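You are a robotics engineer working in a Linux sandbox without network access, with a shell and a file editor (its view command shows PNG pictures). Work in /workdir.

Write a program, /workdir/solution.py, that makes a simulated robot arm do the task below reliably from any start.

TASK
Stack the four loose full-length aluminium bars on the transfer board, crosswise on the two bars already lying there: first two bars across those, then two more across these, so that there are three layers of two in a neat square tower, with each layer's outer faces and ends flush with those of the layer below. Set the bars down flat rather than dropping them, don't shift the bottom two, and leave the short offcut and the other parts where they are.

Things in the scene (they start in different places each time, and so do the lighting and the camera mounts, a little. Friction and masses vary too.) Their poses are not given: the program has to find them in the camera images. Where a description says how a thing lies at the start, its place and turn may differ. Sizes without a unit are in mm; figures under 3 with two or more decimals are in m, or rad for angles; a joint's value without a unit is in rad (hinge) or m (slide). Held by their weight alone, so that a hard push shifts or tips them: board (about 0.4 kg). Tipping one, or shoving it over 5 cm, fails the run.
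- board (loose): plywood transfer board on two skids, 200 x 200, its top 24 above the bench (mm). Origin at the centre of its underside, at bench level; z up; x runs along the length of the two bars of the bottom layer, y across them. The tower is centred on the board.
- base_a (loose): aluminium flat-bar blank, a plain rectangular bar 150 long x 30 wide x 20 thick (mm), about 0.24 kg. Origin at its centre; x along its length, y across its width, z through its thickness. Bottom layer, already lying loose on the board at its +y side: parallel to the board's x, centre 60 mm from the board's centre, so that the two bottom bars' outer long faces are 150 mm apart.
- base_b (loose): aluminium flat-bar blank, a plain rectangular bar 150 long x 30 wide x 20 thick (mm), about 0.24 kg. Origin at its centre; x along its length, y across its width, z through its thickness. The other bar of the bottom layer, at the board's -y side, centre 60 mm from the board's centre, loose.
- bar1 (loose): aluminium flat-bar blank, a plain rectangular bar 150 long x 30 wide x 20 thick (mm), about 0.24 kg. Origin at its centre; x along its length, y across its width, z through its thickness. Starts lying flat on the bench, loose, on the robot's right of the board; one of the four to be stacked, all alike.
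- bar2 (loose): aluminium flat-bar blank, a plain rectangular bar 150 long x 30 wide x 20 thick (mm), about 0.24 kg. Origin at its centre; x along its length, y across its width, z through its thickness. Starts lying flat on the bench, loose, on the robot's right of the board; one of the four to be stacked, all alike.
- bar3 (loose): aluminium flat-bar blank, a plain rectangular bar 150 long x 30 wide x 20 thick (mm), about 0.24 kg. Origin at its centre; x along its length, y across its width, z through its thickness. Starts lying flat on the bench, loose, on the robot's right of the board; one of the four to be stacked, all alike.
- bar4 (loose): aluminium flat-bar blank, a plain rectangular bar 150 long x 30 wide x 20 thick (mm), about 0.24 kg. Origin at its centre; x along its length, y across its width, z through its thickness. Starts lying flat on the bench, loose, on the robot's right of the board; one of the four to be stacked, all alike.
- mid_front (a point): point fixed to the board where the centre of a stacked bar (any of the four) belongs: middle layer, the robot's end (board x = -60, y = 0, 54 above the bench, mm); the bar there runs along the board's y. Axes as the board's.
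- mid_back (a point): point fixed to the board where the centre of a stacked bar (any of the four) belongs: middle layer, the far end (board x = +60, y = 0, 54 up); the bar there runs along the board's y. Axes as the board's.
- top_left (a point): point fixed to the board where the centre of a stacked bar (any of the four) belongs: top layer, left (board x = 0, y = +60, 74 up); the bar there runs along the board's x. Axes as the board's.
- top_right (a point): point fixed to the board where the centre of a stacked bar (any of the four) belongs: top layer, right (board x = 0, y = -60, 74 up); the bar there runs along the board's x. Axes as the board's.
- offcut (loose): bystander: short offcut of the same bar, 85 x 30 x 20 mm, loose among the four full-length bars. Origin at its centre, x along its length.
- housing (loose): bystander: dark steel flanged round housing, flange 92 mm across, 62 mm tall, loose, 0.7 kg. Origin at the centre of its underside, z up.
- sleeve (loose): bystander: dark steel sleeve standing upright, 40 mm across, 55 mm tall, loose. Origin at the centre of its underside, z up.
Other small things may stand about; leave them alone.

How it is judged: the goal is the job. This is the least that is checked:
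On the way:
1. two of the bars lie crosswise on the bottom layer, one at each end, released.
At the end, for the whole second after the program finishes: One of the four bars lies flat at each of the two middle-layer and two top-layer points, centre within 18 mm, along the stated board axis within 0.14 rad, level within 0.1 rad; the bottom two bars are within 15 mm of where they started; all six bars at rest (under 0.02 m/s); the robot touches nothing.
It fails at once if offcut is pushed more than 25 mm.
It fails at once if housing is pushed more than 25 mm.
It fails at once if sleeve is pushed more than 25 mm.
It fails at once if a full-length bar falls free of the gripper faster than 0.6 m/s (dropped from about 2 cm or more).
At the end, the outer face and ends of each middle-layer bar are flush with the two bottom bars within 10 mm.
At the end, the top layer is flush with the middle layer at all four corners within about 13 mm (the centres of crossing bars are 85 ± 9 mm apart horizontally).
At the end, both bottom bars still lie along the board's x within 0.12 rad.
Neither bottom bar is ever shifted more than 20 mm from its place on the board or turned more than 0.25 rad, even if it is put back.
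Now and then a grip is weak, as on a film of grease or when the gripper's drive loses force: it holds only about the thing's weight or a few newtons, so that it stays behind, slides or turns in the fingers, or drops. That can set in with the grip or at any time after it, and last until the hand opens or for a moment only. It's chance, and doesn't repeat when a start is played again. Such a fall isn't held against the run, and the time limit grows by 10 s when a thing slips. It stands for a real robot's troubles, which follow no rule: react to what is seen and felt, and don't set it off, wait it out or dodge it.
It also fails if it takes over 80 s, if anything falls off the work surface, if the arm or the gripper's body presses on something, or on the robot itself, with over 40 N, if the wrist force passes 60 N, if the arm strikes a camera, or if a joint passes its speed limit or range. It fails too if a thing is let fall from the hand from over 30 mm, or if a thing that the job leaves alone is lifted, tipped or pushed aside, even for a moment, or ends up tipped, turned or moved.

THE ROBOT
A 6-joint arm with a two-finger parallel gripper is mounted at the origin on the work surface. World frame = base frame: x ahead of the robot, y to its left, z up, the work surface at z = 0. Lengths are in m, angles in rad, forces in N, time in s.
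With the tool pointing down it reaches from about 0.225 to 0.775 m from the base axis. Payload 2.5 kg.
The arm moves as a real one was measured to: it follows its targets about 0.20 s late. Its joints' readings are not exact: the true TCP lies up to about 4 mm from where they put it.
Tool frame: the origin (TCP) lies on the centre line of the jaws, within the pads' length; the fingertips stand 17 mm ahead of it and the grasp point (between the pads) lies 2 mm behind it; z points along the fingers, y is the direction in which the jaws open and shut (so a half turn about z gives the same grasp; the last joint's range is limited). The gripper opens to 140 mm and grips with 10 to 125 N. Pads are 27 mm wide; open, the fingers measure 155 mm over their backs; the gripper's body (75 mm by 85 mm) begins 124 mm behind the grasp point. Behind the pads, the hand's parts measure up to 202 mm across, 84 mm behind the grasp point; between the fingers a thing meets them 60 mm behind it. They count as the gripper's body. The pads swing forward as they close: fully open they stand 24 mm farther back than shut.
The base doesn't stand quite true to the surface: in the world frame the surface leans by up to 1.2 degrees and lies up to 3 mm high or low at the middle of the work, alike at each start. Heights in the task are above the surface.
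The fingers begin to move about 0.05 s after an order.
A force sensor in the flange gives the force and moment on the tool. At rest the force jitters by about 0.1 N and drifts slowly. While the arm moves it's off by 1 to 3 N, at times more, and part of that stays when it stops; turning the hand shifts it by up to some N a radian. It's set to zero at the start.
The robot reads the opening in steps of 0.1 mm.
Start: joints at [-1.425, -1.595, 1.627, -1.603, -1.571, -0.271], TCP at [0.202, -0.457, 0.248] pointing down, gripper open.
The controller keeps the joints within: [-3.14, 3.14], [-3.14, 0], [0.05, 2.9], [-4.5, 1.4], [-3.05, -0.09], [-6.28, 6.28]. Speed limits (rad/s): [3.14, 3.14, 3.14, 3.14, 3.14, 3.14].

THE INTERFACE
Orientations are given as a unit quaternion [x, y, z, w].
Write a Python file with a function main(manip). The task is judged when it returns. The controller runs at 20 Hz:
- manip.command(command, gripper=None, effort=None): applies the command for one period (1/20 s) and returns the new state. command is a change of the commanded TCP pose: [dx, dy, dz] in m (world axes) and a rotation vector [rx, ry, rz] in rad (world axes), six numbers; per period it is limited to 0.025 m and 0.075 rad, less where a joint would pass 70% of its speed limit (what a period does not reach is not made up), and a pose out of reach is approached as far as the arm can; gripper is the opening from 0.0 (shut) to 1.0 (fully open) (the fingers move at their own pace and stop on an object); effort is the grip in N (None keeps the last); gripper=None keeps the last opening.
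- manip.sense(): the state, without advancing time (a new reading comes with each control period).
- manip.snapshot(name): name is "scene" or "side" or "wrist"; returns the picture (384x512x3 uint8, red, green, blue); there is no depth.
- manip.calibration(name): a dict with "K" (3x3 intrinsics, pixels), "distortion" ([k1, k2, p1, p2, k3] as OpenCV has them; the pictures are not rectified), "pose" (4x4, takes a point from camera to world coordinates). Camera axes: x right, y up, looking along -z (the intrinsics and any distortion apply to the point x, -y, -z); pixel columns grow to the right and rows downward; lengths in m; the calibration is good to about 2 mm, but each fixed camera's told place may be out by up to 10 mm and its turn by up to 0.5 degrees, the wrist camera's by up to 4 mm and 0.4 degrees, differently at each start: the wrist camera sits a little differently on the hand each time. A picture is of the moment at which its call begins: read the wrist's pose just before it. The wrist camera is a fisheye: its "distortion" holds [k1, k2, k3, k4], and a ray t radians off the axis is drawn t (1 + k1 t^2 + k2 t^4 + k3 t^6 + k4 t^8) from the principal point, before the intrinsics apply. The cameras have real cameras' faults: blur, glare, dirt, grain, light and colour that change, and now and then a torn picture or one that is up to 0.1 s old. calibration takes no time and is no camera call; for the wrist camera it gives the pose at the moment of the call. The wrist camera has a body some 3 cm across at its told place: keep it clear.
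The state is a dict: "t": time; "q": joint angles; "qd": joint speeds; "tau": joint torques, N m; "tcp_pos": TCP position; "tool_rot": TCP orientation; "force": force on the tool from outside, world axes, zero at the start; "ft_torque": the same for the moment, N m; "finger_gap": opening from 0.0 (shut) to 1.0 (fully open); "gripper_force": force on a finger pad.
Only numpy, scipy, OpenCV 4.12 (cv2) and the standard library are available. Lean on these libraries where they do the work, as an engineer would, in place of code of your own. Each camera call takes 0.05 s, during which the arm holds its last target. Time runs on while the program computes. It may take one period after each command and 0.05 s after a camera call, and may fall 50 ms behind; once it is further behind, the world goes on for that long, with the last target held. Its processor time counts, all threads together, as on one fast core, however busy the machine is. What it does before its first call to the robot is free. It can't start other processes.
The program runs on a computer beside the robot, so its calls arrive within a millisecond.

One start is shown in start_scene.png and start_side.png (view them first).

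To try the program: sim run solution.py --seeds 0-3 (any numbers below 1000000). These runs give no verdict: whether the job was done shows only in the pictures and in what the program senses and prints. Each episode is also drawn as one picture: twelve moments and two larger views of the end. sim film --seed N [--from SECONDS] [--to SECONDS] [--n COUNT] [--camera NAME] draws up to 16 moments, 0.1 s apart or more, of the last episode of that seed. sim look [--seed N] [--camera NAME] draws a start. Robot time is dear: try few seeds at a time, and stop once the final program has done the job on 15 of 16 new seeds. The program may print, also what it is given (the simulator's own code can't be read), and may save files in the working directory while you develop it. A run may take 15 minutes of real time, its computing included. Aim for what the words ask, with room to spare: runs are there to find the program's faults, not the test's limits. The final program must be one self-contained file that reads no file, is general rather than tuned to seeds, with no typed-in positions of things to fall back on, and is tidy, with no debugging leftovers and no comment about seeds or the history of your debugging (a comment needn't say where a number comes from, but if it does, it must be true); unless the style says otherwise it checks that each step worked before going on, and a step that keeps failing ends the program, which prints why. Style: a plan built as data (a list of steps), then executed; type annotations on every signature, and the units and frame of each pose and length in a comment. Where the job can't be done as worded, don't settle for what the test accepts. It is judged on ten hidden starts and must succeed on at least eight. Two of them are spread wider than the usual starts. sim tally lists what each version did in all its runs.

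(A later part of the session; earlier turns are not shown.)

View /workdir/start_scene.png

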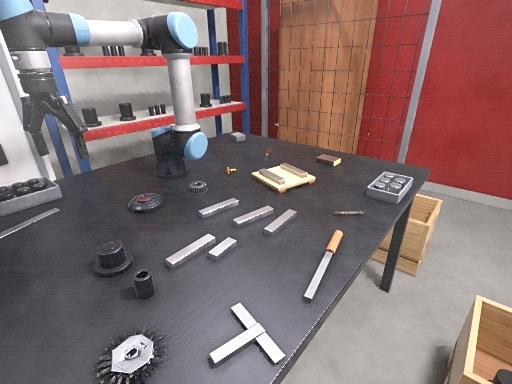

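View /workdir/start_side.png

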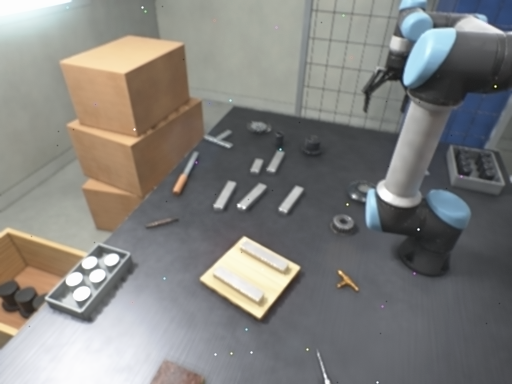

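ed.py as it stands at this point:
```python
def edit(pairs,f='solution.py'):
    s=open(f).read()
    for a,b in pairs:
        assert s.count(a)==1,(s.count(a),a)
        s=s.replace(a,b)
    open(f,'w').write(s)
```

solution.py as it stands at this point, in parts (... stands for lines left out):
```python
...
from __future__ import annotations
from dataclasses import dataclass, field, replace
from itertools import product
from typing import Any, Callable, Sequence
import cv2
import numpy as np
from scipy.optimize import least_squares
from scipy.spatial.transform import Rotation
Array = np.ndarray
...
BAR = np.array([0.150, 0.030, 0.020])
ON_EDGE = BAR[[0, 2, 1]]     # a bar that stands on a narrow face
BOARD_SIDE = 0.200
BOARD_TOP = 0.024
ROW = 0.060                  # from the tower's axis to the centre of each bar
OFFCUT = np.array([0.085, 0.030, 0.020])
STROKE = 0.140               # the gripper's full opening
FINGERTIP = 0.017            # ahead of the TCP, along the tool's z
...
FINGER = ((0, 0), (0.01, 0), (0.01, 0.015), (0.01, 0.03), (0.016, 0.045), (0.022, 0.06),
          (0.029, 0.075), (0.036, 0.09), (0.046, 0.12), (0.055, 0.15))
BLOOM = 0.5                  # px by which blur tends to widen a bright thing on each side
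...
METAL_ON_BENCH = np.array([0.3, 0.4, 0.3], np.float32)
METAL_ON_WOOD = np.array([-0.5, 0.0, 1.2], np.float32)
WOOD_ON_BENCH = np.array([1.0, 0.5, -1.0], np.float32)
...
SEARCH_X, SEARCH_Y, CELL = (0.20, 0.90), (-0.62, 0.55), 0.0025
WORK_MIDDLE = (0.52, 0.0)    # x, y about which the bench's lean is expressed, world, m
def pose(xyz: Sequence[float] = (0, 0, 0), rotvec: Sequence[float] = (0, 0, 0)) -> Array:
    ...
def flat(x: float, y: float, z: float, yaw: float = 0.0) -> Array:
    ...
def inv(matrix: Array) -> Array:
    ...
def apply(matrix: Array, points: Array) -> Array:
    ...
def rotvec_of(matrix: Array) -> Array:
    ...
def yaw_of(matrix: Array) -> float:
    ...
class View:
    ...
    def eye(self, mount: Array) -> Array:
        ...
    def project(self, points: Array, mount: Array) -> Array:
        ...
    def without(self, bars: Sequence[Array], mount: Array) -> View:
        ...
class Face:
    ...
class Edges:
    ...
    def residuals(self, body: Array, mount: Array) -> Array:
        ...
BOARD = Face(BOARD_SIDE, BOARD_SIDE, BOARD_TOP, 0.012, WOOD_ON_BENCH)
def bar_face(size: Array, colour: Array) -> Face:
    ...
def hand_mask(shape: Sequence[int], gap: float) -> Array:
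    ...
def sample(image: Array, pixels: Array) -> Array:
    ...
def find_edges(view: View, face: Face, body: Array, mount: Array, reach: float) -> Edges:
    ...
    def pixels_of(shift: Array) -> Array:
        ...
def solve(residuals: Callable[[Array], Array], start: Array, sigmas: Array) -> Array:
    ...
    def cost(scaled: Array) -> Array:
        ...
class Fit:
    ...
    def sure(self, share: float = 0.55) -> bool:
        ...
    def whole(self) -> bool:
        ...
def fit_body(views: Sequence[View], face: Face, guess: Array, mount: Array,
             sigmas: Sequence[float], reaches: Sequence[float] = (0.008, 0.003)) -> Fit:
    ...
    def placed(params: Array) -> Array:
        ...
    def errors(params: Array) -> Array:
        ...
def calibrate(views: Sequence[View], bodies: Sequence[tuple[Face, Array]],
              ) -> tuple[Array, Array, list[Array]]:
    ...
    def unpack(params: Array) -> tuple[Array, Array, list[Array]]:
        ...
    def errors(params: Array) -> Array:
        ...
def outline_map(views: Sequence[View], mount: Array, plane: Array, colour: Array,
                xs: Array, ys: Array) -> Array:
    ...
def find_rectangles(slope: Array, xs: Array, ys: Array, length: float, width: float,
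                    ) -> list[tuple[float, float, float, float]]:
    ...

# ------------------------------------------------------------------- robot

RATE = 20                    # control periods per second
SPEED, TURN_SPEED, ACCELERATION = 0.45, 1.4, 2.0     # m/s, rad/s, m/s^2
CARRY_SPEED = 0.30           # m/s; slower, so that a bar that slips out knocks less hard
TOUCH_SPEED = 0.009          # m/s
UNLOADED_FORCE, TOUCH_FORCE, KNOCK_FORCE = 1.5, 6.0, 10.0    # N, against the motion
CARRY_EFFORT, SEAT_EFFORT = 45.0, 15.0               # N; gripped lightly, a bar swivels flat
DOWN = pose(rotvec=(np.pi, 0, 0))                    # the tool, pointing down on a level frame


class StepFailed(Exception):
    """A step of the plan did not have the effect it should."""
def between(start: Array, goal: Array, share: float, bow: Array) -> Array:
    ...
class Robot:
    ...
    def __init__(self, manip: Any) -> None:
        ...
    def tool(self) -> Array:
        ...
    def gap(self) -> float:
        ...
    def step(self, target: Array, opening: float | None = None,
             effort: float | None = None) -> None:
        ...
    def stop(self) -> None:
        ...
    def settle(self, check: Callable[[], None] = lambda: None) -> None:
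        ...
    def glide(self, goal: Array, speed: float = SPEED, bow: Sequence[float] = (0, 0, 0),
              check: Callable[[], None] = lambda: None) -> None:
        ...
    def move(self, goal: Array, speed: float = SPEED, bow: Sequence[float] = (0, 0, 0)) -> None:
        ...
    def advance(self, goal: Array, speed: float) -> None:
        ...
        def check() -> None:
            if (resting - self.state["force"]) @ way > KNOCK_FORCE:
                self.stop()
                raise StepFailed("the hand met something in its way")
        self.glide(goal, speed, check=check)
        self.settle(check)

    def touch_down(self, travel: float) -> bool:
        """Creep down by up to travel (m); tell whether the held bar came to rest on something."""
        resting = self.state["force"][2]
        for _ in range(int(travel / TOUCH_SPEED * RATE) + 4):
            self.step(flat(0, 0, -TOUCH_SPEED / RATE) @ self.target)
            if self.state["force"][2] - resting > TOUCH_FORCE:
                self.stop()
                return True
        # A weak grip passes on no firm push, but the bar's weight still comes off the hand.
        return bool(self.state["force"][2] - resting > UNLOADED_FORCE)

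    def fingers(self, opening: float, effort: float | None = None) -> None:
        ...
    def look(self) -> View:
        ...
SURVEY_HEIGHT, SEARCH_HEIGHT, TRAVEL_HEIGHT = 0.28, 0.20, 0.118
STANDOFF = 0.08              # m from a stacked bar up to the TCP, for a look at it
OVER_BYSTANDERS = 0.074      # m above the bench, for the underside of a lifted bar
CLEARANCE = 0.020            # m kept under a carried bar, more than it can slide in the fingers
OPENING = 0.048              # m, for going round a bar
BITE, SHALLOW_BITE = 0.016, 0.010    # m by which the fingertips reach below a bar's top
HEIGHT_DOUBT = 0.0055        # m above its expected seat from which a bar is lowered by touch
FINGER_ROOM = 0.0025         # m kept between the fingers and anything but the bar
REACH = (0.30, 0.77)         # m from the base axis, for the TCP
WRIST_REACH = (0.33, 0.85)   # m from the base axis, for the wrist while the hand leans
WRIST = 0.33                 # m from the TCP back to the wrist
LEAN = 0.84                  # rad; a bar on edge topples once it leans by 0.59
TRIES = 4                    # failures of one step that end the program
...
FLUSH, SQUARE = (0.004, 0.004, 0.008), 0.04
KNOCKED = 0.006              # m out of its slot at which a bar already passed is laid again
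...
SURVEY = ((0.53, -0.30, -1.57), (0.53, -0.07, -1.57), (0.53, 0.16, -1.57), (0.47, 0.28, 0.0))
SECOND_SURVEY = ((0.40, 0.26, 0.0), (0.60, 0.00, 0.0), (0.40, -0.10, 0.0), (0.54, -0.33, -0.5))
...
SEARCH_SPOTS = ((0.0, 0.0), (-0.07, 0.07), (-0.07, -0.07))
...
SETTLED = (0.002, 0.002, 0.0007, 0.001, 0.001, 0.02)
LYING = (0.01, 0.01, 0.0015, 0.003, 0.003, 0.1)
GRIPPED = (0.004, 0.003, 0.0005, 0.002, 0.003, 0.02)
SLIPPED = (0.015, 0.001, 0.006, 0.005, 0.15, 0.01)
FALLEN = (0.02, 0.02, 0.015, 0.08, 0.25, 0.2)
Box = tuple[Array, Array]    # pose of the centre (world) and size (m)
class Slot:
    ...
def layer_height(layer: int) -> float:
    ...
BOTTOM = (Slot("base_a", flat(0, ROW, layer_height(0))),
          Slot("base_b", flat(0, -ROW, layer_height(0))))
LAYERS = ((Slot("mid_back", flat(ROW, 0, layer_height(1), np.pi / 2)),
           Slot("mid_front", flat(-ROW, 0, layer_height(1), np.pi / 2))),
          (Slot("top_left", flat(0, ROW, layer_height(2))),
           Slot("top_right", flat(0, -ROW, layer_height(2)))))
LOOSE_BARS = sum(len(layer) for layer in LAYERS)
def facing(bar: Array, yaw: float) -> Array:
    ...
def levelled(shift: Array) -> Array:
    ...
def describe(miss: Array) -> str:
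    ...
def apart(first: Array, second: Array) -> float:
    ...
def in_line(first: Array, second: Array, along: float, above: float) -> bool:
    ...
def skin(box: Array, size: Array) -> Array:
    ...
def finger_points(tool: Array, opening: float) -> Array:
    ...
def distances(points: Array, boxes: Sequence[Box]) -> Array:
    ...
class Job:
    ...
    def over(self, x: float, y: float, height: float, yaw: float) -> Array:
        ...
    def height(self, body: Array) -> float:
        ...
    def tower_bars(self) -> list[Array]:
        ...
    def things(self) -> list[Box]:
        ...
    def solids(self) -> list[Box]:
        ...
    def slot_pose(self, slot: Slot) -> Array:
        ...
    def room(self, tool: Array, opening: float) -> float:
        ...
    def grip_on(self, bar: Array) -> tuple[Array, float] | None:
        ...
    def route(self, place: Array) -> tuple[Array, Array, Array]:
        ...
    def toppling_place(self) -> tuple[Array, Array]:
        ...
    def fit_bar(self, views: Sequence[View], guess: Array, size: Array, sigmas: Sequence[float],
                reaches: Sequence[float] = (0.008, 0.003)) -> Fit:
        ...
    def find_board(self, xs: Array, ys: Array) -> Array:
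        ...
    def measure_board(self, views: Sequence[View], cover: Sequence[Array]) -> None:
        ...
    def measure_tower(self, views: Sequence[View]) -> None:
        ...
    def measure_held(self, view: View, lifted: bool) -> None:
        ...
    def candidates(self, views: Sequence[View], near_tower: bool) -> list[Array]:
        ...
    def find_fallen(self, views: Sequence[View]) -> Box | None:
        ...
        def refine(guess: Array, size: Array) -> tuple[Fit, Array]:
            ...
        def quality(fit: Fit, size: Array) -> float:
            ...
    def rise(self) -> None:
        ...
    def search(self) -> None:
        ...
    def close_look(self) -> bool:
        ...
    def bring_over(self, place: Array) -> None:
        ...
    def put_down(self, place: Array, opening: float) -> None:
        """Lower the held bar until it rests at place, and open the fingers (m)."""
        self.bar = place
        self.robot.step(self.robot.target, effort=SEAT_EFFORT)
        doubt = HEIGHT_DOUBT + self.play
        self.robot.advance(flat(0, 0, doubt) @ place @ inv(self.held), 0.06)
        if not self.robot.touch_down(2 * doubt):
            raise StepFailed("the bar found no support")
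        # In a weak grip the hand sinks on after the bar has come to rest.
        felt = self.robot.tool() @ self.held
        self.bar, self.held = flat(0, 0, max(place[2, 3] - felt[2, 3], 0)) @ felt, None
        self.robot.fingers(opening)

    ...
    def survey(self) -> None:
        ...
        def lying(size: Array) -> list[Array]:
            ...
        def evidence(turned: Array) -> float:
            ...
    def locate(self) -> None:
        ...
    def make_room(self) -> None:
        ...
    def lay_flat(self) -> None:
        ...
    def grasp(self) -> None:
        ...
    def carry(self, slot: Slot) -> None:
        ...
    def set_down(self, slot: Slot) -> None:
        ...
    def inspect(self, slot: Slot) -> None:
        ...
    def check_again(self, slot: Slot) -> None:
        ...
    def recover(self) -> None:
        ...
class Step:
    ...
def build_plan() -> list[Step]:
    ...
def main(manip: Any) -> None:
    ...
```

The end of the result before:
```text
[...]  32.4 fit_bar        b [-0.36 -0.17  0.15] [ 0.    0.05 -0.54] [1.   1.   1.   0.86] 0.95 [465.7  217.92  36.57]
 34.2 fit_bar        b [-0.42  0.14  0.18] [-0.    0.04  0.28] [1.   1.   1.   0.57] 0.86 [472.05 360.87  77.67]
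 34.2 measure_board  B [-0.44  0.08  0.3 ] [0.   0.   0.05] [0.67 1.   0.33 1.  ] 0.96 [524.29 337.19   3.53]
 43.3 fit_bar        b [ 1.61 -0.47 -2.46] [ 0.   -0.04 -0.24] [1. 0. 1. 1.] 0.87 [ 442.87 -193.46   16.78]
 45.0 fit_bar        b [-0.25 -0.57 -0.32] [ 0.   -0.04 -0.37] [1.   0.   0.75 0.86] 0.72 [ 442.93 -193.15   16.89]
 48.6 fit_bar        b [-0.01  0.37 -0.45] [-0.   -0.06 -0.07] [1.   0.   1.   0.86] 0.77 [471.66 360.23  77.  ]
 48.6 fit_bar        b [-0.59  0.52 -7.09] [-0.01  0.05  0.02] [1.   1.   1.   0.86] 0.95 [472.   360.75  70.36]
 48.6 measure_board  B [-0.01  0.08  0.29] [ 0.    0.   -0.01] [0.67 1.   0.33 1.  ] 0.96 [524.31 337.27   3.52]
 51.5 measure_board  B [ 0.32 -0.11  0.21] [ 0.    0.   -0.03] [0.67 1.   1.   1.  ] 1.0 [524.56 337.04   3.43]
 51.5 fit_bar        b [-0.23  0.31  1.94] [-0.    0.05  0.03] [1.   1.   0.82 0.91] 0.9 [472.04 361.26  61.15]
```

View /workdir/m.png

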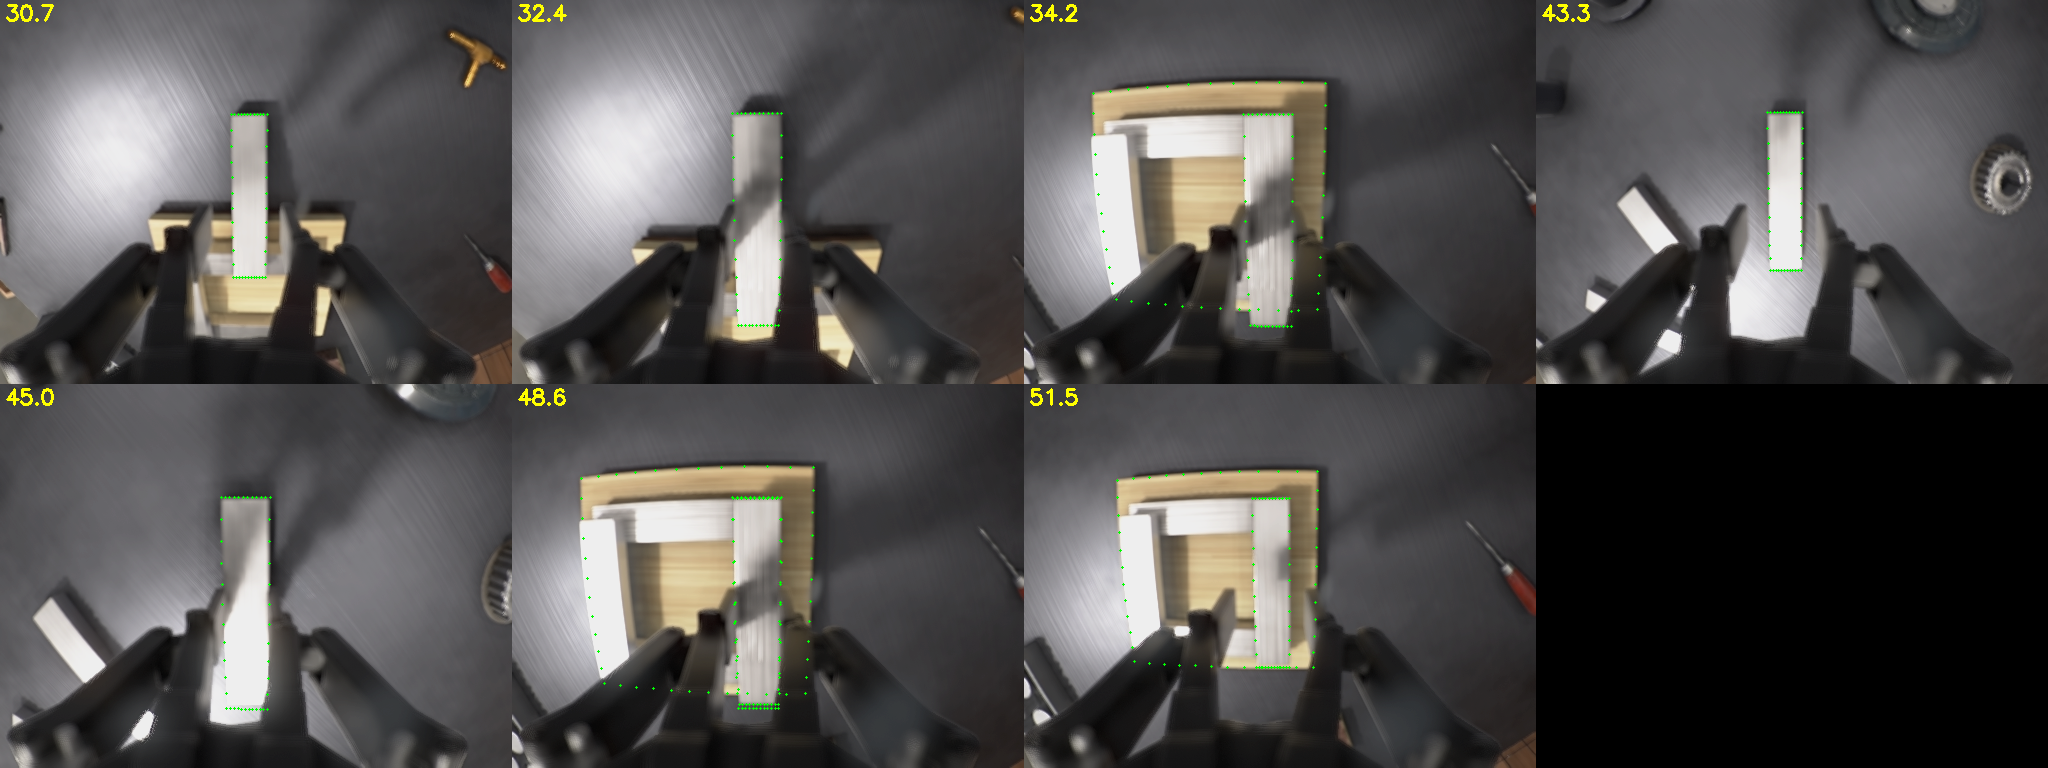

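```bash
cd /workdir; python3 - <<'E'
from ed import edit
edit([
('''    def touch_down(self, travel: float) -> bool:
        """Creep down by up to travel (m); tell whether the held bar came to rest on something."""
        resting = self.state["force"][2]
''','''    def touch_down(self, travel: float, hanging: float) -> bool:
        """Creep down by up to travel (m); tell whether the held bar came to rest on something.

        hanging is the upward force (N) that was read while the bar hung free.
        """
'''),
('''[2] - resting > TOUCH_FORCE''','''[2] - hanging > TOUCH_FORCE'''),
('''[2] - resting > UNLOADED_FORCE''','''[2] - hanging > UNLOADED_FORCE'''),
("= 1.5, 6.0, 10.0 ","= 2.0, 6.5, 10.0 "),
("        doubt = HEIGHT_DOUBT + self.play\n","        hanging = self.robot.state[\"force\"][2]\n        doubt = HEIGHT_DOUBT + self.play\n"),
("touch_down(2 * doubt)","touch_down(2 * doubt, hanging)"),
('''        # In a weak grip the hand sinks on after the bar has come to rest.
''','''        # The bar may have slid in the fingers; once free it lies at the height of its support.
'''),
("max(place[2, 3] - felt[2, 3], 0)","place[2, 3] - felt[2, 3]"),
])
E
awk 'length>100{print FNR": "$0}' solution.py; sim run solution.py --seeds 200-215 > final.txt; grep -v "drawn" final.txt | cut -c1-150 | sed 's/peaks (forces.*limit)//'; sim tally | tail -1; python3 - <<'E'
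import cv2,glob,numpy as np
T=[]
for s in range(200,216):
    im=cv2.imread(glob.glob(f'pics/film_*_{s}.png')[0]);w=im[675+115:675+325,160:440];d=im[675+220:675+440,740:1020]
    t=np.hstack([w,d[:210]]);cv2.putText(t,str(s),(3,16),0,.6,(0,255,255),2);T.append(t)
for k in (0,1): cv2.imwrite(f'm{k}.png',cv2.resize(np.vstack([np.hstack(T[i:i+2]) for i in range(8*k,8*k+8,2)]),None,fx=1.7,fy=1.7,interpolation=cv2.INTER_CUBIC))
E
```

View /workdir/m0.png

View /workdir/m1.png

```text
seed 200: ran (59.92 s, 2.17 s of it while the program computed)
  : {'wrist_N': 11.49, 'joint_speed': 0.42}
  printed:
    13.9 s, mid_back: carry it: the bar slipped out of the fingers
    mid_back seen in place: +0.1 mm along, +0.1 mm across, +1.8 mm up, -0.004 rad
    mid_front seen in place: +1.3 mm along, +0.4 mm across, +2.4 mm up, +0.012 rad
    top_left seen in place: +0.2 mm along, +0.1 mm across, +0.4 mm up, +0.006 rad
    top_right seen in place: +0.1 mm along, +0.7 mm across, +0.3 mm up, +0.008 rad
    The tower is finished at 58.6 s.
seed 201: ran (53.13 s, 1.52 s of it while the program computed)
  : {'wrist_N': 11.16, 'joint_speed': 0.41}
  printed:
    mid_back seen in place: +0.3 mm along, -0.3 mm across, +2.2 mm up, +0.007 rad
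    mid_front seen in place: +0.5 mm along, -0.5 mm across, +2.0 mm up, +0.002 rad
    top_left seen in place: +0.1 mm along, -0.3 mm across, -0.2 mm up, +0.005 rad
    top_right seen in place: +0.1 mm along, -0.2 mm across, -0.1 mm up, +0.006 rad
    The tower is finished at 51.8 s.
seed 202: ran (57.28 s, 1.93 s of it while the program computed)
  : {'wrist_N': 13.46, 'joint_speed': 0.41}
  printed:
    mid_back seen in place: +0.5 mm along, -0.1 mm across, -0.1 mm up, +0.002 rad
    mid_front seen in place: +0.7 mm along, -0.2 mm across, +0.1 mm up, +0.005 rad
    top_left seen in place: -0.3 mm along, +0.0 mm across, -1.4 mm up, +0.003 rad
    top_right seen in place: +0.1 mm along, -0.3 mm across, -0.7 mm up, +0.004 rad
    The tower is finished at 55.9 s.
seed 203: ran (53.25 s, 2.0 s of it while the program computed)
  : {'wrist_N': 10.12, 'joint_speed': 0.41}
  printed:
    mid_back seen in place: -0.1 mm along, -0.3 mm across, +2.0 mm up, +0.003 rad
    mid_front seen in place: -0.0 mm along, -0.5 mm across, +0.5 mm up, +0.001 rad
    32.8 s, top_left: carry it: the bar slipped out of the fingers
    top_left seen in place: +0.2 mm along, -0.1 mm across, +0.2 mm up, +0.006 rad
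    top_right seen in place: +0.4 mm along, -0.0 mm across, +0.4 mm up, +0.005 rad
    The tower is finished at 51.9 s.
seed 204: ran (52.01 s, 1.61 s of it while the program computed)
  : {'wrist_N': 11.43, 'joint_speed': 0.5}
  printed:
    mid_back seen in place: -0.2 mm along, -0.3 mm across, -1.8 mm up, +0.003 rad
    mid_front seen in place: +0.3 mm along, -0.0 mm across, +1.0 mm up, -0.000 rad
    top_left seen in place: -0.2 mm along, -0.2 mm across, +1.5 mm up, +0.008 rad
    top_right seen in place: +0.4 mm along, -0.3 mm across, +1.2 mm up, +0.010 rad
    The tower is finished at 50.7 s.
seed 205: ran (54.23 s, 2.12 s of it while the program computed)
  : {'wrist_N': 11.42, 'joint_speed': 0.6}
  printed:
    mid_back seen in place: +0.9 mm along, +0.1 mm across, +2.4 mm up, +0.003 rad
    mid_front seen in place: +0.7 mm along, +0.1 mm across, +1.7 mm up, +0.008 rad
    32.0 s, top_left: carry it: the bar slipped out of the fingers
    top_left seen in place: +0.0 mm along, -0.1 mm across, +1.7 mm up, +0.004 rad
    top_right seen in place: +0.1 mm along, -0.3 mm across, +1.7 mm up, +0.011 rad
    The tower is finished at 52.9 s.
seed 206: ran (51.35 s, 2.4 s of it while the program computed)
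  : {'wrist_N': 9.75, 'joint_speed': 0.45}
  printed:
    mid_back seen in place: +0.1 mm along, -0.0 mm across, +2.0 mm up, +0.005 rad
    mid_front seen in place: +0.3 mm along, -0.4 mm across, +1.9 mm up, +0.001 rad
    top_left seen in place: -0.3 mm along, -0.0 mm across, +0.1 mm up, +0.007 rad
    top_right seen in place: -0.2 mm along, -0.3 mm across, -0.2 mm up, +0.009 rad
    The tower is finished at 50.0 s.
seed 207: ran (53.99 s, 2.49 s of it while the program computed)
  : {'wrist_N': 10.21, 'joint_speed': 0.41}
  printed:
    mid_back seen in place: -0.1 mm along, -0.2 mm across, -0.3 mm up, +0.008 rad
    mid_front seen in place: +0.3 mm along, -0.2 mm across, +0.0 mm up, +0.008 rad
    top_left seen in place: +0.1 mm along, -0.0 mm across, +1.1 mm up, +0.004 rad
    top_right seen in place: +0.2 mm along, +0.1 mm across, +1.4 mm up, +0.006 rad
    The tower is finished at 52.6 s.
seed 208: ran (49.14 s, 1.09 s of it while the program computed)
  : {'wrist_N': 13.79, 'joint_speed': 0.41}
  printed:
    mid_back seen in place: -0.2 mm along, -0.7 mm across, +2.0 mm up, +0.004 rad
    mid_front seen in place: -0.3 mm along, -0.1 mm across, -0.1 mm up, -0.009 rad
    top_left seen in place: +0.3 mm along, +0.2 mm across, +0.6 mm up, +0.001 rad
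    top_right seen in place: +0.5 mm along, -0.0 mm across, +0.6 mm up, -0.002 rad
    The tower is finished at 47.8 s.
seed 209: ran (53.7 s, 1.6 s of it while the program computed)
  : {'wrist_N': 13.93, 'joint_speed': 0.43}
  printed:
    mid_back seen in place: +0.2 mm along, +0.0 mm across, +0.1 mm up, +0.003 rad
    mid_front seen in place: +0.2 mm along, +0.1 mm across, +1.6 mm up, +0.003 rad
    top_left seen in place: +0.2 mm along, -0.1 mm across, +1.2 mm up, +0.005 rad
    top_right seen in place: +0.6 mm along, +0.0 mm across, +1.1 mm up, +0.007 rad
    The tower is finished at 52.4 s.
seed 210: ran (53.08 s, 1.23 s of it while the program computed)
  : {'wrist_N': 13.41, 'joint_speed': 0.41}
  printed:
    mid_back seen in place: -0.1 mm along, -0.8 mm across, +0.9 mm up, -0.001 rad
    mid_front seen in place: +0.1 mm along, +0.1 mm across, +1.5 mm up, +0.003 rad
    top_left seen in place: +0.7 mm along, +0.3 mm across, +1.4 mm up, +0.002 rad
    top_right seen in place: +1.0 mm along, +0.0 mm across, +2.0 mm up, -0.001 rad
    The tower is finished at 51.7 s.
seed 211: ran (51.85 s, 1.95 s of it while the program computed)
  : {'wrist_N': 10.57, 'joint_speed': 0.41}
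  printed:
    mid_back seen in place: -0.1 mm along, -0.2 mm across, +0.9 mm up, +0.004 rad
    mid_front seen in place: +0.2 mm along, -0.4 mm across, +0.2 mm up, -0.001 rad
    top_left seen in place: -0.2 mm along, -0.1 mm across, +1.4 mm up, +0.004 rad
    top_right seen in place: -0.1 mm along, -0.2 mm across, +0.8 mm up, +0.009 rad
    The tower is finished at 50.5 s.
seed 212: ran (52.54 s, 2.14 s of it while the program computed)
  : {'wrist_N': 12.3, 'joint_speed': 0.54}
  printed:
    mid_back seen in place: +0.5 mm along, -0.3 mm across, -0.2 mm up, +0.004 rad
    mid_front seen in place: +0.7 mm along, -0.1 mm across, -0.5 mm up, +0.010 rad
    top_left seen in place: +0.8 mm along, +0.1 mm across, -0.9 mm up, +0.003 rad
    top_right seen in place: -0.2 mm along, +0.0 mm across, -0.4 mm up, +0.010 rad
    The tower is finished at 51.2 s.
seed 213: ran (54.56 s, 1.81 s of it while the program computed)
  : {'wrist_N': 9.92, 'joint_speed': 0.41}
  printed:
    mid_back seen in place: +0.1 mm along, -0.6 mm across, +2.4 mm up, +0.001 rad
    mid_front seen in place: +0.3 mm along, +0.1 mm across, +2.6 mm up, +0.004 rad
    top_left seen in place: +0.7 mm along, +0.1 mm across, +2.0 mm up, +0.005 rad
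    top_right seen in place: +0.7 mm along, -0.0 mm across, +1.5 mm up, +0.002 rad
    The tower is finished at 53.2 s.
seed 214: stopped at 69.85 s: the arm or the gripper's body pressed on something with over 40 N (arm base on bar4_c0) (69.85 s, 2.03 s of it while the
  : {'wrist_N': 44.05, 'joint_speed': 0.45}
  printed:
    mid_back seen in place: +3.1 mm along, -0.1 mm across, +0.1 mm up, +0.009 rad
    mid_front seen in place: +1.8 mm along, -0.4 mm across, -0.0 mm up, +0.005 rad
    39.1 s, top_left: set it down: the hand met something in its way
    top_left seen in place: -0.1 mm along, +0.2 mm across, -0.4 mm up, +0.007 rad
    66.5 s, top_right: carry it: the arm cannot reach its goal
seed 215: ran (53.68 s, 2.23 s of it while the program computed)
  : {'wrist_N': 10.37, 'joint_speed': 0.41}
  printed:
    mid_back seen in place: -0.2 mm along, -0.3 mm across, -1.6 mm up, -0.005 rad
    mid_front seen in place: -0.5 mm along, -0.4 mm across, -1.6 mm up, +0.004 rad
    top_left seen in place: -0.1 mm along, +0.4 mm across, +2.2 mm up, +0.006 rad
    top_right seen in place: +0.2 mm along, -0.1 mm across, +1.3 mm up, +0.004 rad
    The tower is finished at 52.3 s.
16 run
version 20, solution.py as it stands: 16 runs, on seeds 200-215; peak wrist force 44 N, highest fall 7 mm, largest shift of a thing to be left alone 0 mm
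```

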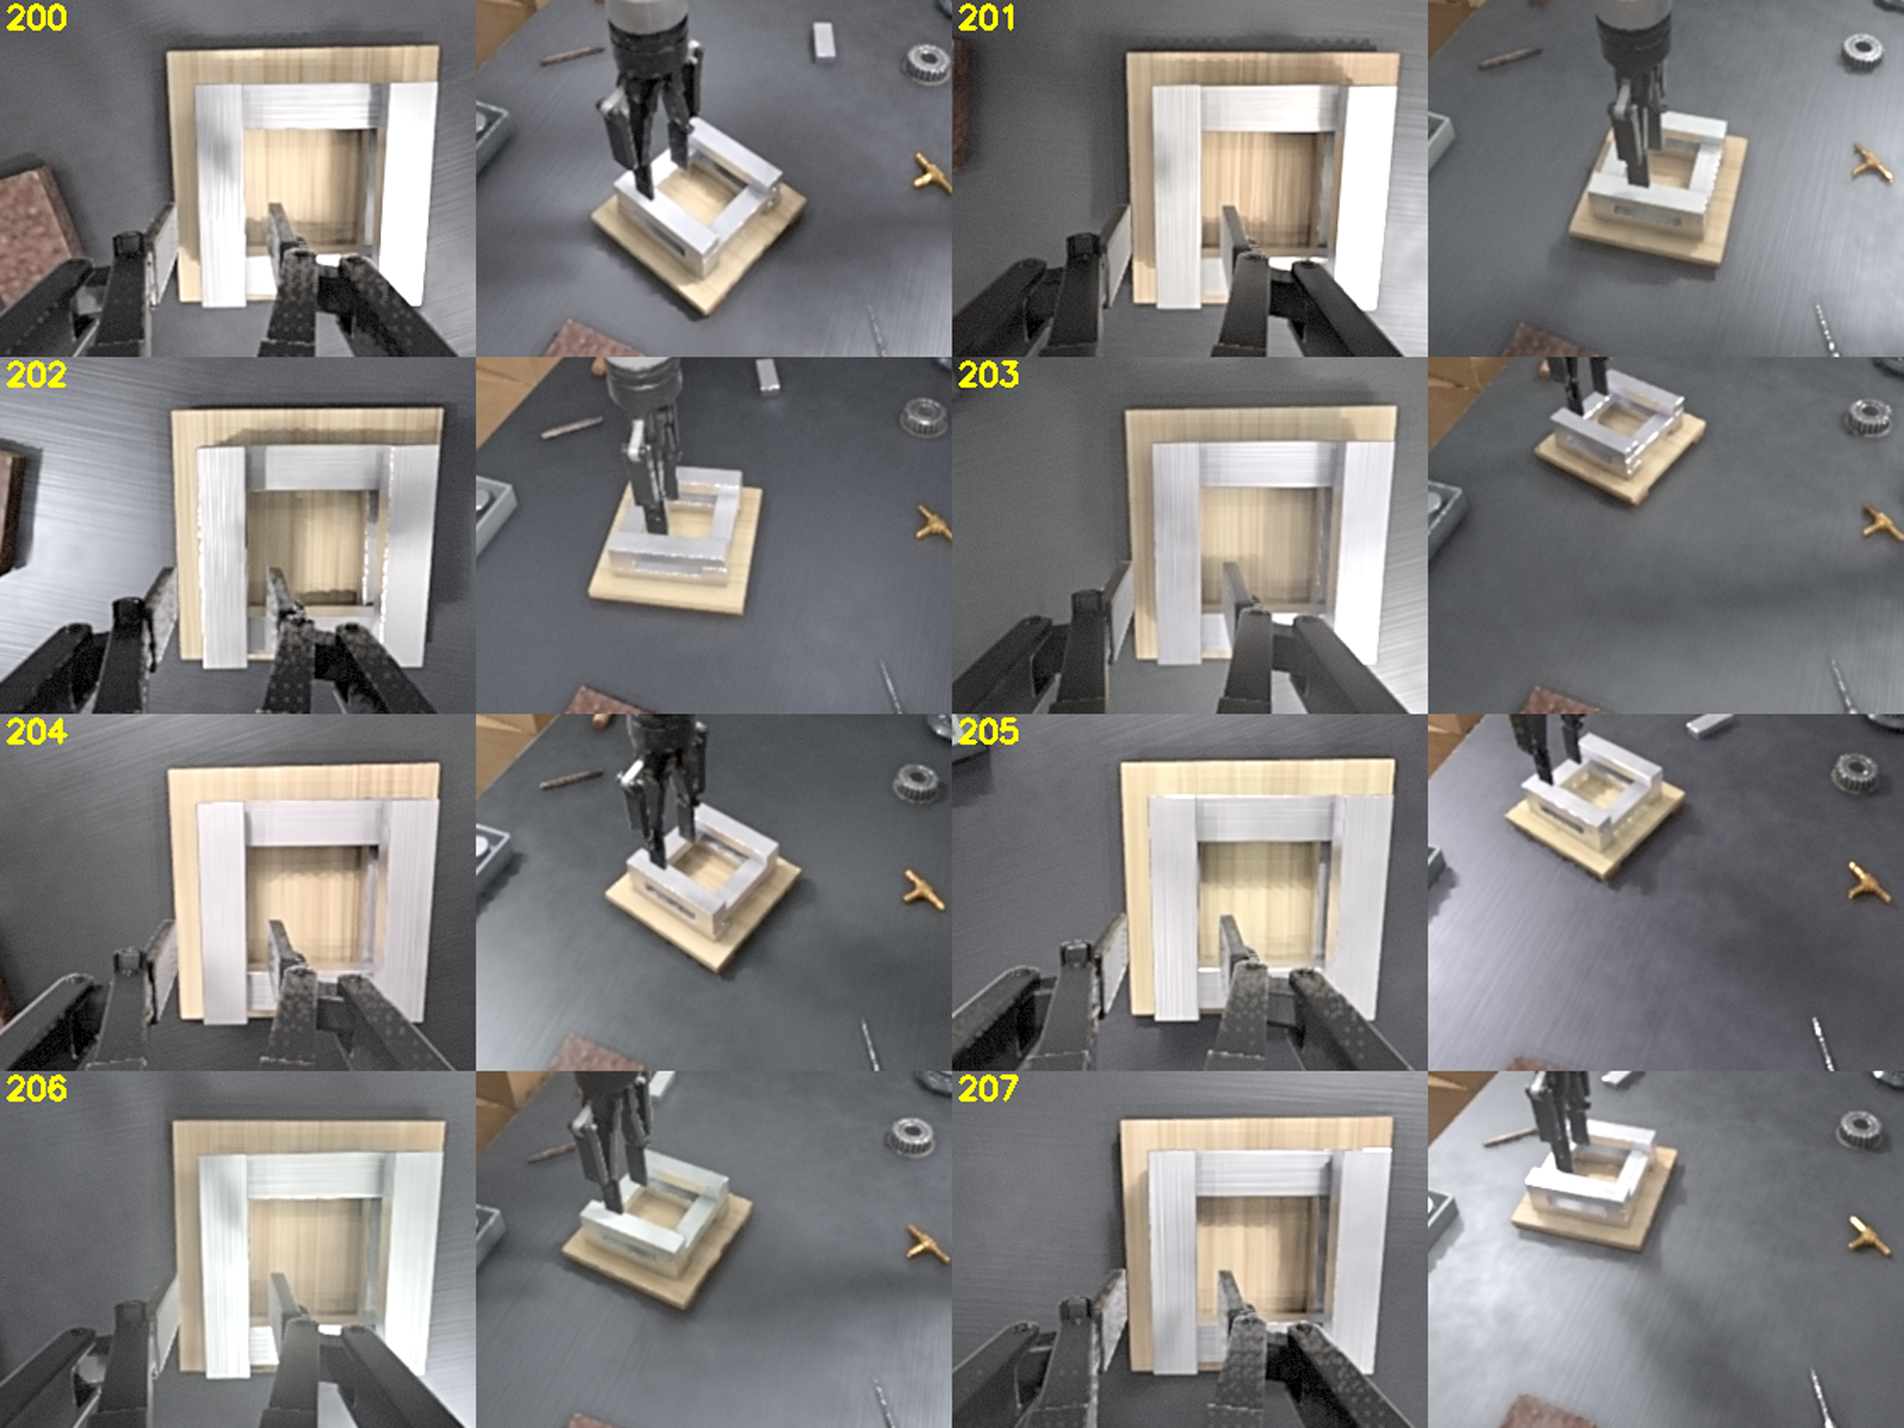

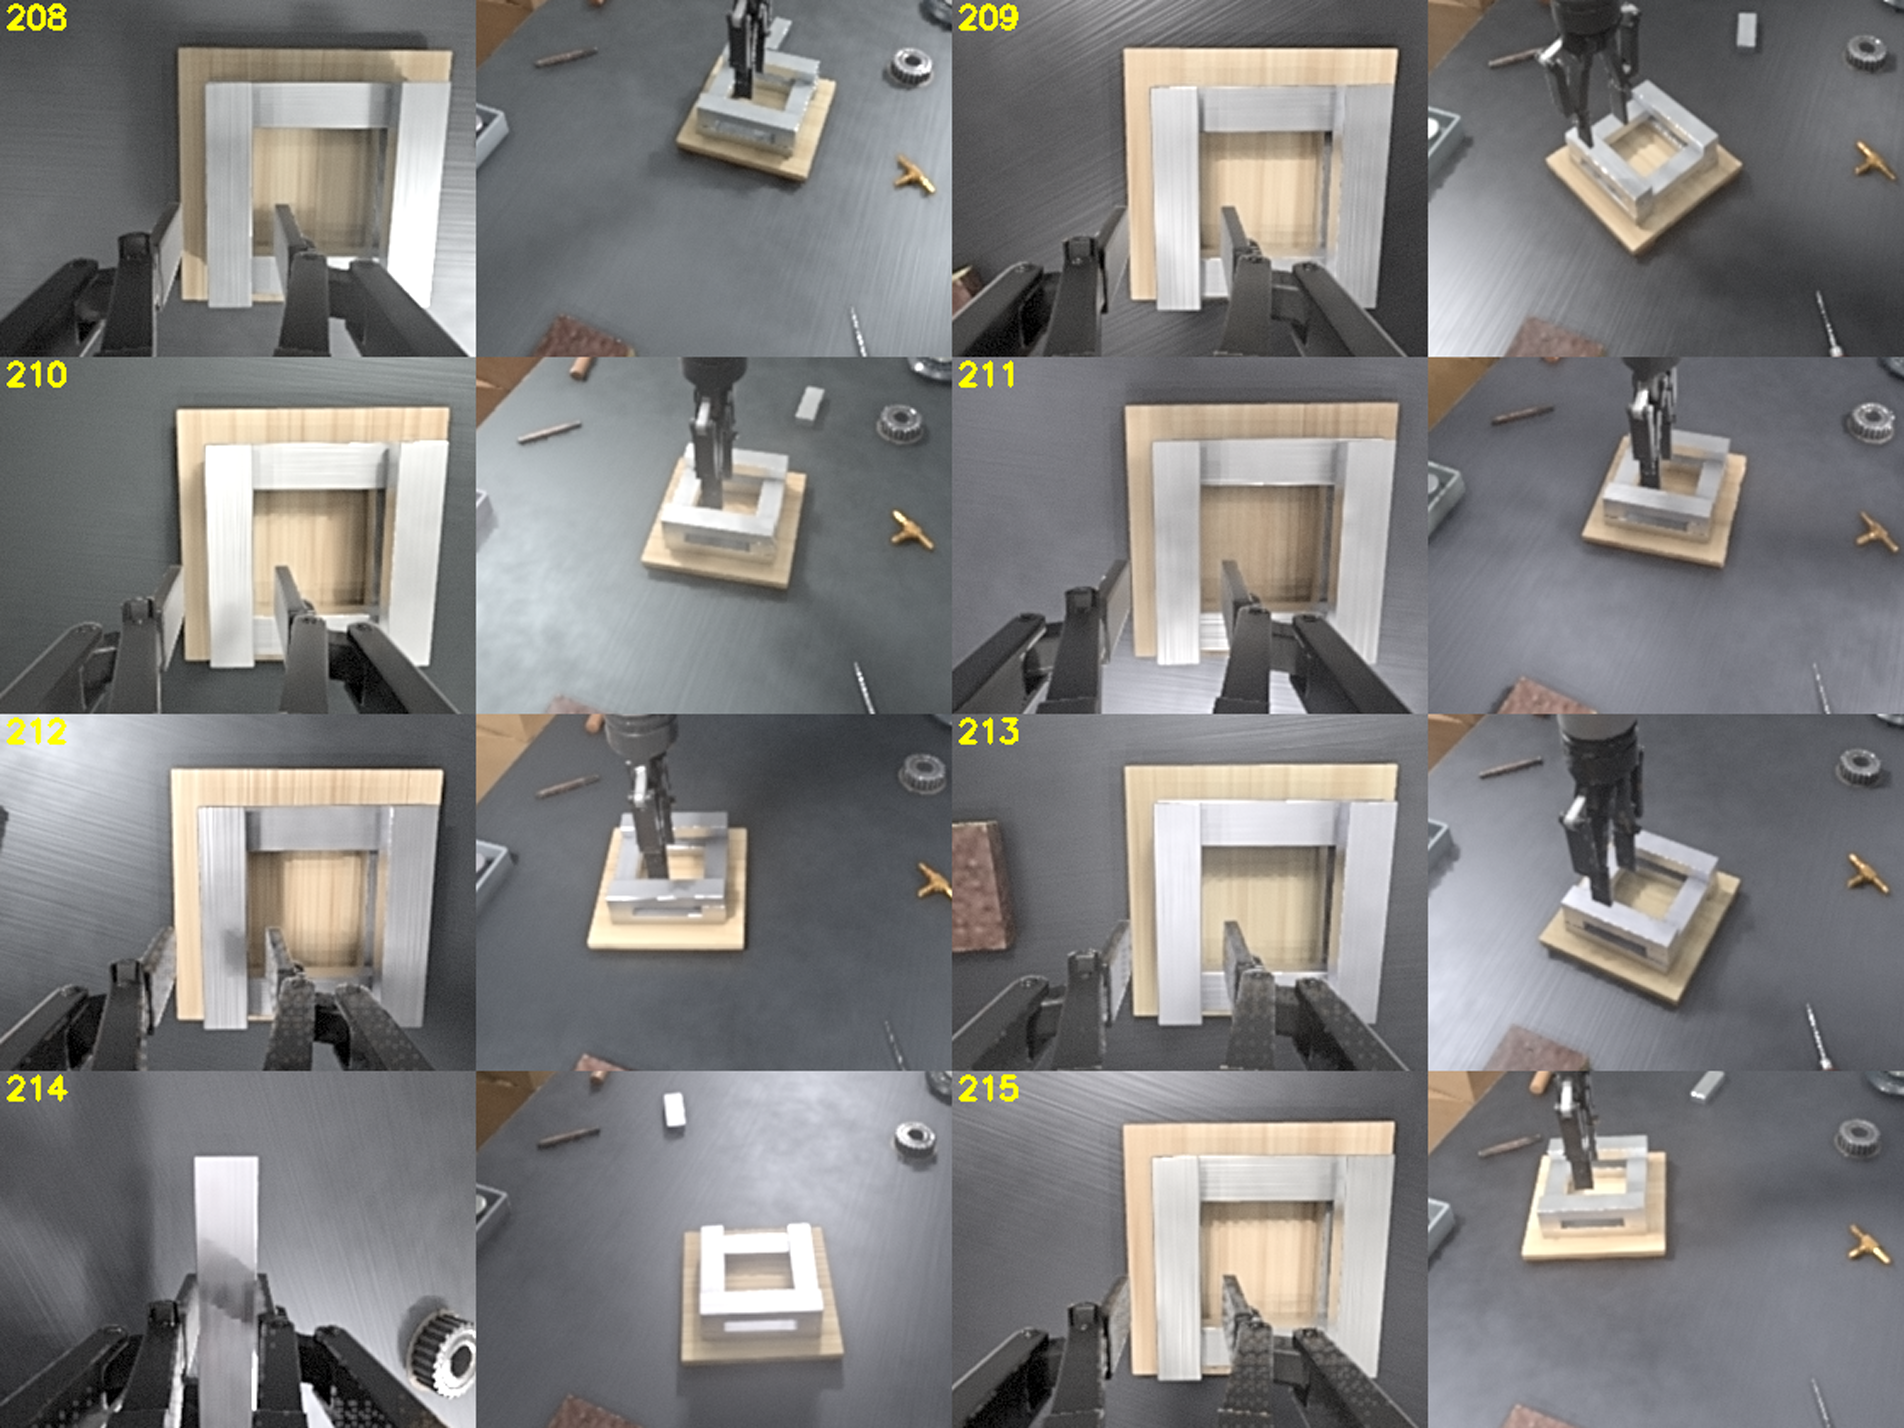

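```bash
cd /workdir; sim film --seed 214 --from 36 --to 69.8 --n 16 --camera scene; ls pics/film_*_214.png;  cat solution.py devhook.py > dev2.py; cat >> dev2.py <<'E'
_mv=Robot.move
def mv(self,goal,*a,**k):
    try: _mv(self,goal,*a,**k)
    finally:
        print('    move %.1f'%self.state['t'],goal[:3,3],'yaw %.2f tilt %.3f'%(yaw_of(goal),np.arccos(-goal[2,2])),'q',self.state['q']);save()
Robot.move=mv
E
sim run dev2.py --seeds 214 | cut -c1-160
```

View /workdir/pics/part_12_214.png

```text
picture: /workdir/pics/part_12_214.png
pics/film_76_214.png
seed 214: ran (57.24 s, 1.49 s of it while the program computed)
  peaks (forces smoothed over 0.04 s; joint_speed as a share of its limit): {'wrist_N': 14.66, 'joint_speed': 0.41}
  printed:
        move 1.8 [ 0.53 -0.3   0.28] yaw -1.57 tilt 0.000 q [-0.74 -1.33  1.24 -1.49 -1.57  0.83]
        move 3.1 [ 0.53 -0.07  0.28] yaw -1.57 tilt 0.000 q [-0.39 -1.51  1.46 -1.52 -1.57  1.18]
        move 4.5 [0.53 0.16 0.28] yaw -1.57 tilt 0.000 q [ 0.05 -1.46  1.41 -1.52 -1.57  1.62]
        move 6.7 [0.47 0.28 0.28] yaw 0.00 tilt 0.000 q [ 0.29 -1.48  1.43 -1.52 -1.57  0.29]
        move 8.2 [0.36 0.31 0.2 ] yaw 0.42 tilt 0.000 q [ 0.42 -1.64  1.8  -1.72 -1.57 -0.  ]
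        move 11.3 [0.59 0.05 0.12] yaw -1.10 tilt 0.017 q [-0.14 -1.31  1.64 -1.88 -1.57  0.95]
    13.4 s, mid_back: carry it: the bar slipped out of the fingers
        move 14.6 [0.59 0.05 0.12] yaw -1.10 tilt 0.017 q [-0.15 -1.31  1.64 -1.89 -1.57  0.95]
        move 18.9 [0.47 0.35 0.09] yaw -1.18 tilt 0.018 q [ 0.41 -1.3   1.72 -1.97 -1.56  1.59]
       contact +1.7 play 0
        move 21.6 [0.47 0.35 0.14] yaw -1.19 tilt 0.016 q [ 0.41 -1.34  1.63 -1.85 -1.56  1.6 ]
    mid_back seen in place: +2.0 mm along, -0.3 mm across, +0.1 mm up, +0.009 rad
        move 23.7 [ 0.54 -0.15  0.12] yaw -1.68 tilt 0.017 q [-0.51 -1.37  1.72 -1.9  -1.57  1.17]
        move 28.8 [0.35 0.31 0.09] yaw -1.19 tilt 0.018 q [ 0.41 -1.57  2.02 -2.01 -1.56  1.6 ]
       contact +1.3 play 0
        move 31.6 [0.35 0.31 0.14] yaw -1.19 tilt 0.016 q [ 0.41 -1.62  1.93 -1.87 -1.56  1.6 ]
    mid_front seen in place: -0.7 mm along, -0.3 mm across, +2.7 mm up, +0.004 rad
        move 32.8 [0.47 0.35 0.14] yaw -1.19 tilt 0.017 q [ 0.41 -1.35  1.64 -1.85 -1.56  1.6 ]
        move 35.2 [ 0.66 -0.15  0.12] yaw -1.50 tilt 0.017 q [-0.43 -1.11  1.37 -1.81 -1.57  1.07]
        move 40.8 [0.39 0.38 0.11] yaw 0.39 tilt 0.018 q [ 0.52 -1.41  1.79 -1.94 -1.56  0.14]
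       contact +1.7 play 0
        move 43.6 [0.39 0.39 0.16] yaw 0.38 tilt 0.016 q [ 0.53 -1.44  1.69 -1.81 -1.56  0.15]
    top_left seen in place: -1.6 mm along, +0.8 mm across, -0.5 mm up, +0.007 rad
        move 46.4 [ 0.42 -0.33  0.12] yaw -1.32 tilt 0.017 q [-0.91 -1.45  1.81 -1.92 -1.58  0.41]
        move 52.1 [0.43 0.27 0.11] yaw 0.39 tilt 0.018 q [ 0.29 -1.49  1.88 -1.95 -1.56 -0.09]
       contact +2.7 play 0
        move 54.7 [0.43 0.27 0.16] yaw 0.38 tilt 0.016 q [ 0.29 -1.52  1.79 -1.82 -1.56 -0.09]
    top_right seen in place: -1.1 mm along, -0.0 mm across, +0.5 mm up, +0.005 rad
        move 55.9 [0.39 0.39 0.16] yaw 0.38 tilt 0.017 q [ 0.52 -1.44  1.7  -1.81 -1.56  0.14]
    The tower is finished at 55.9 s.
    id 113982
seed 214 drawn, picture: /workdir/pics/film_77_214.png
1 run
```

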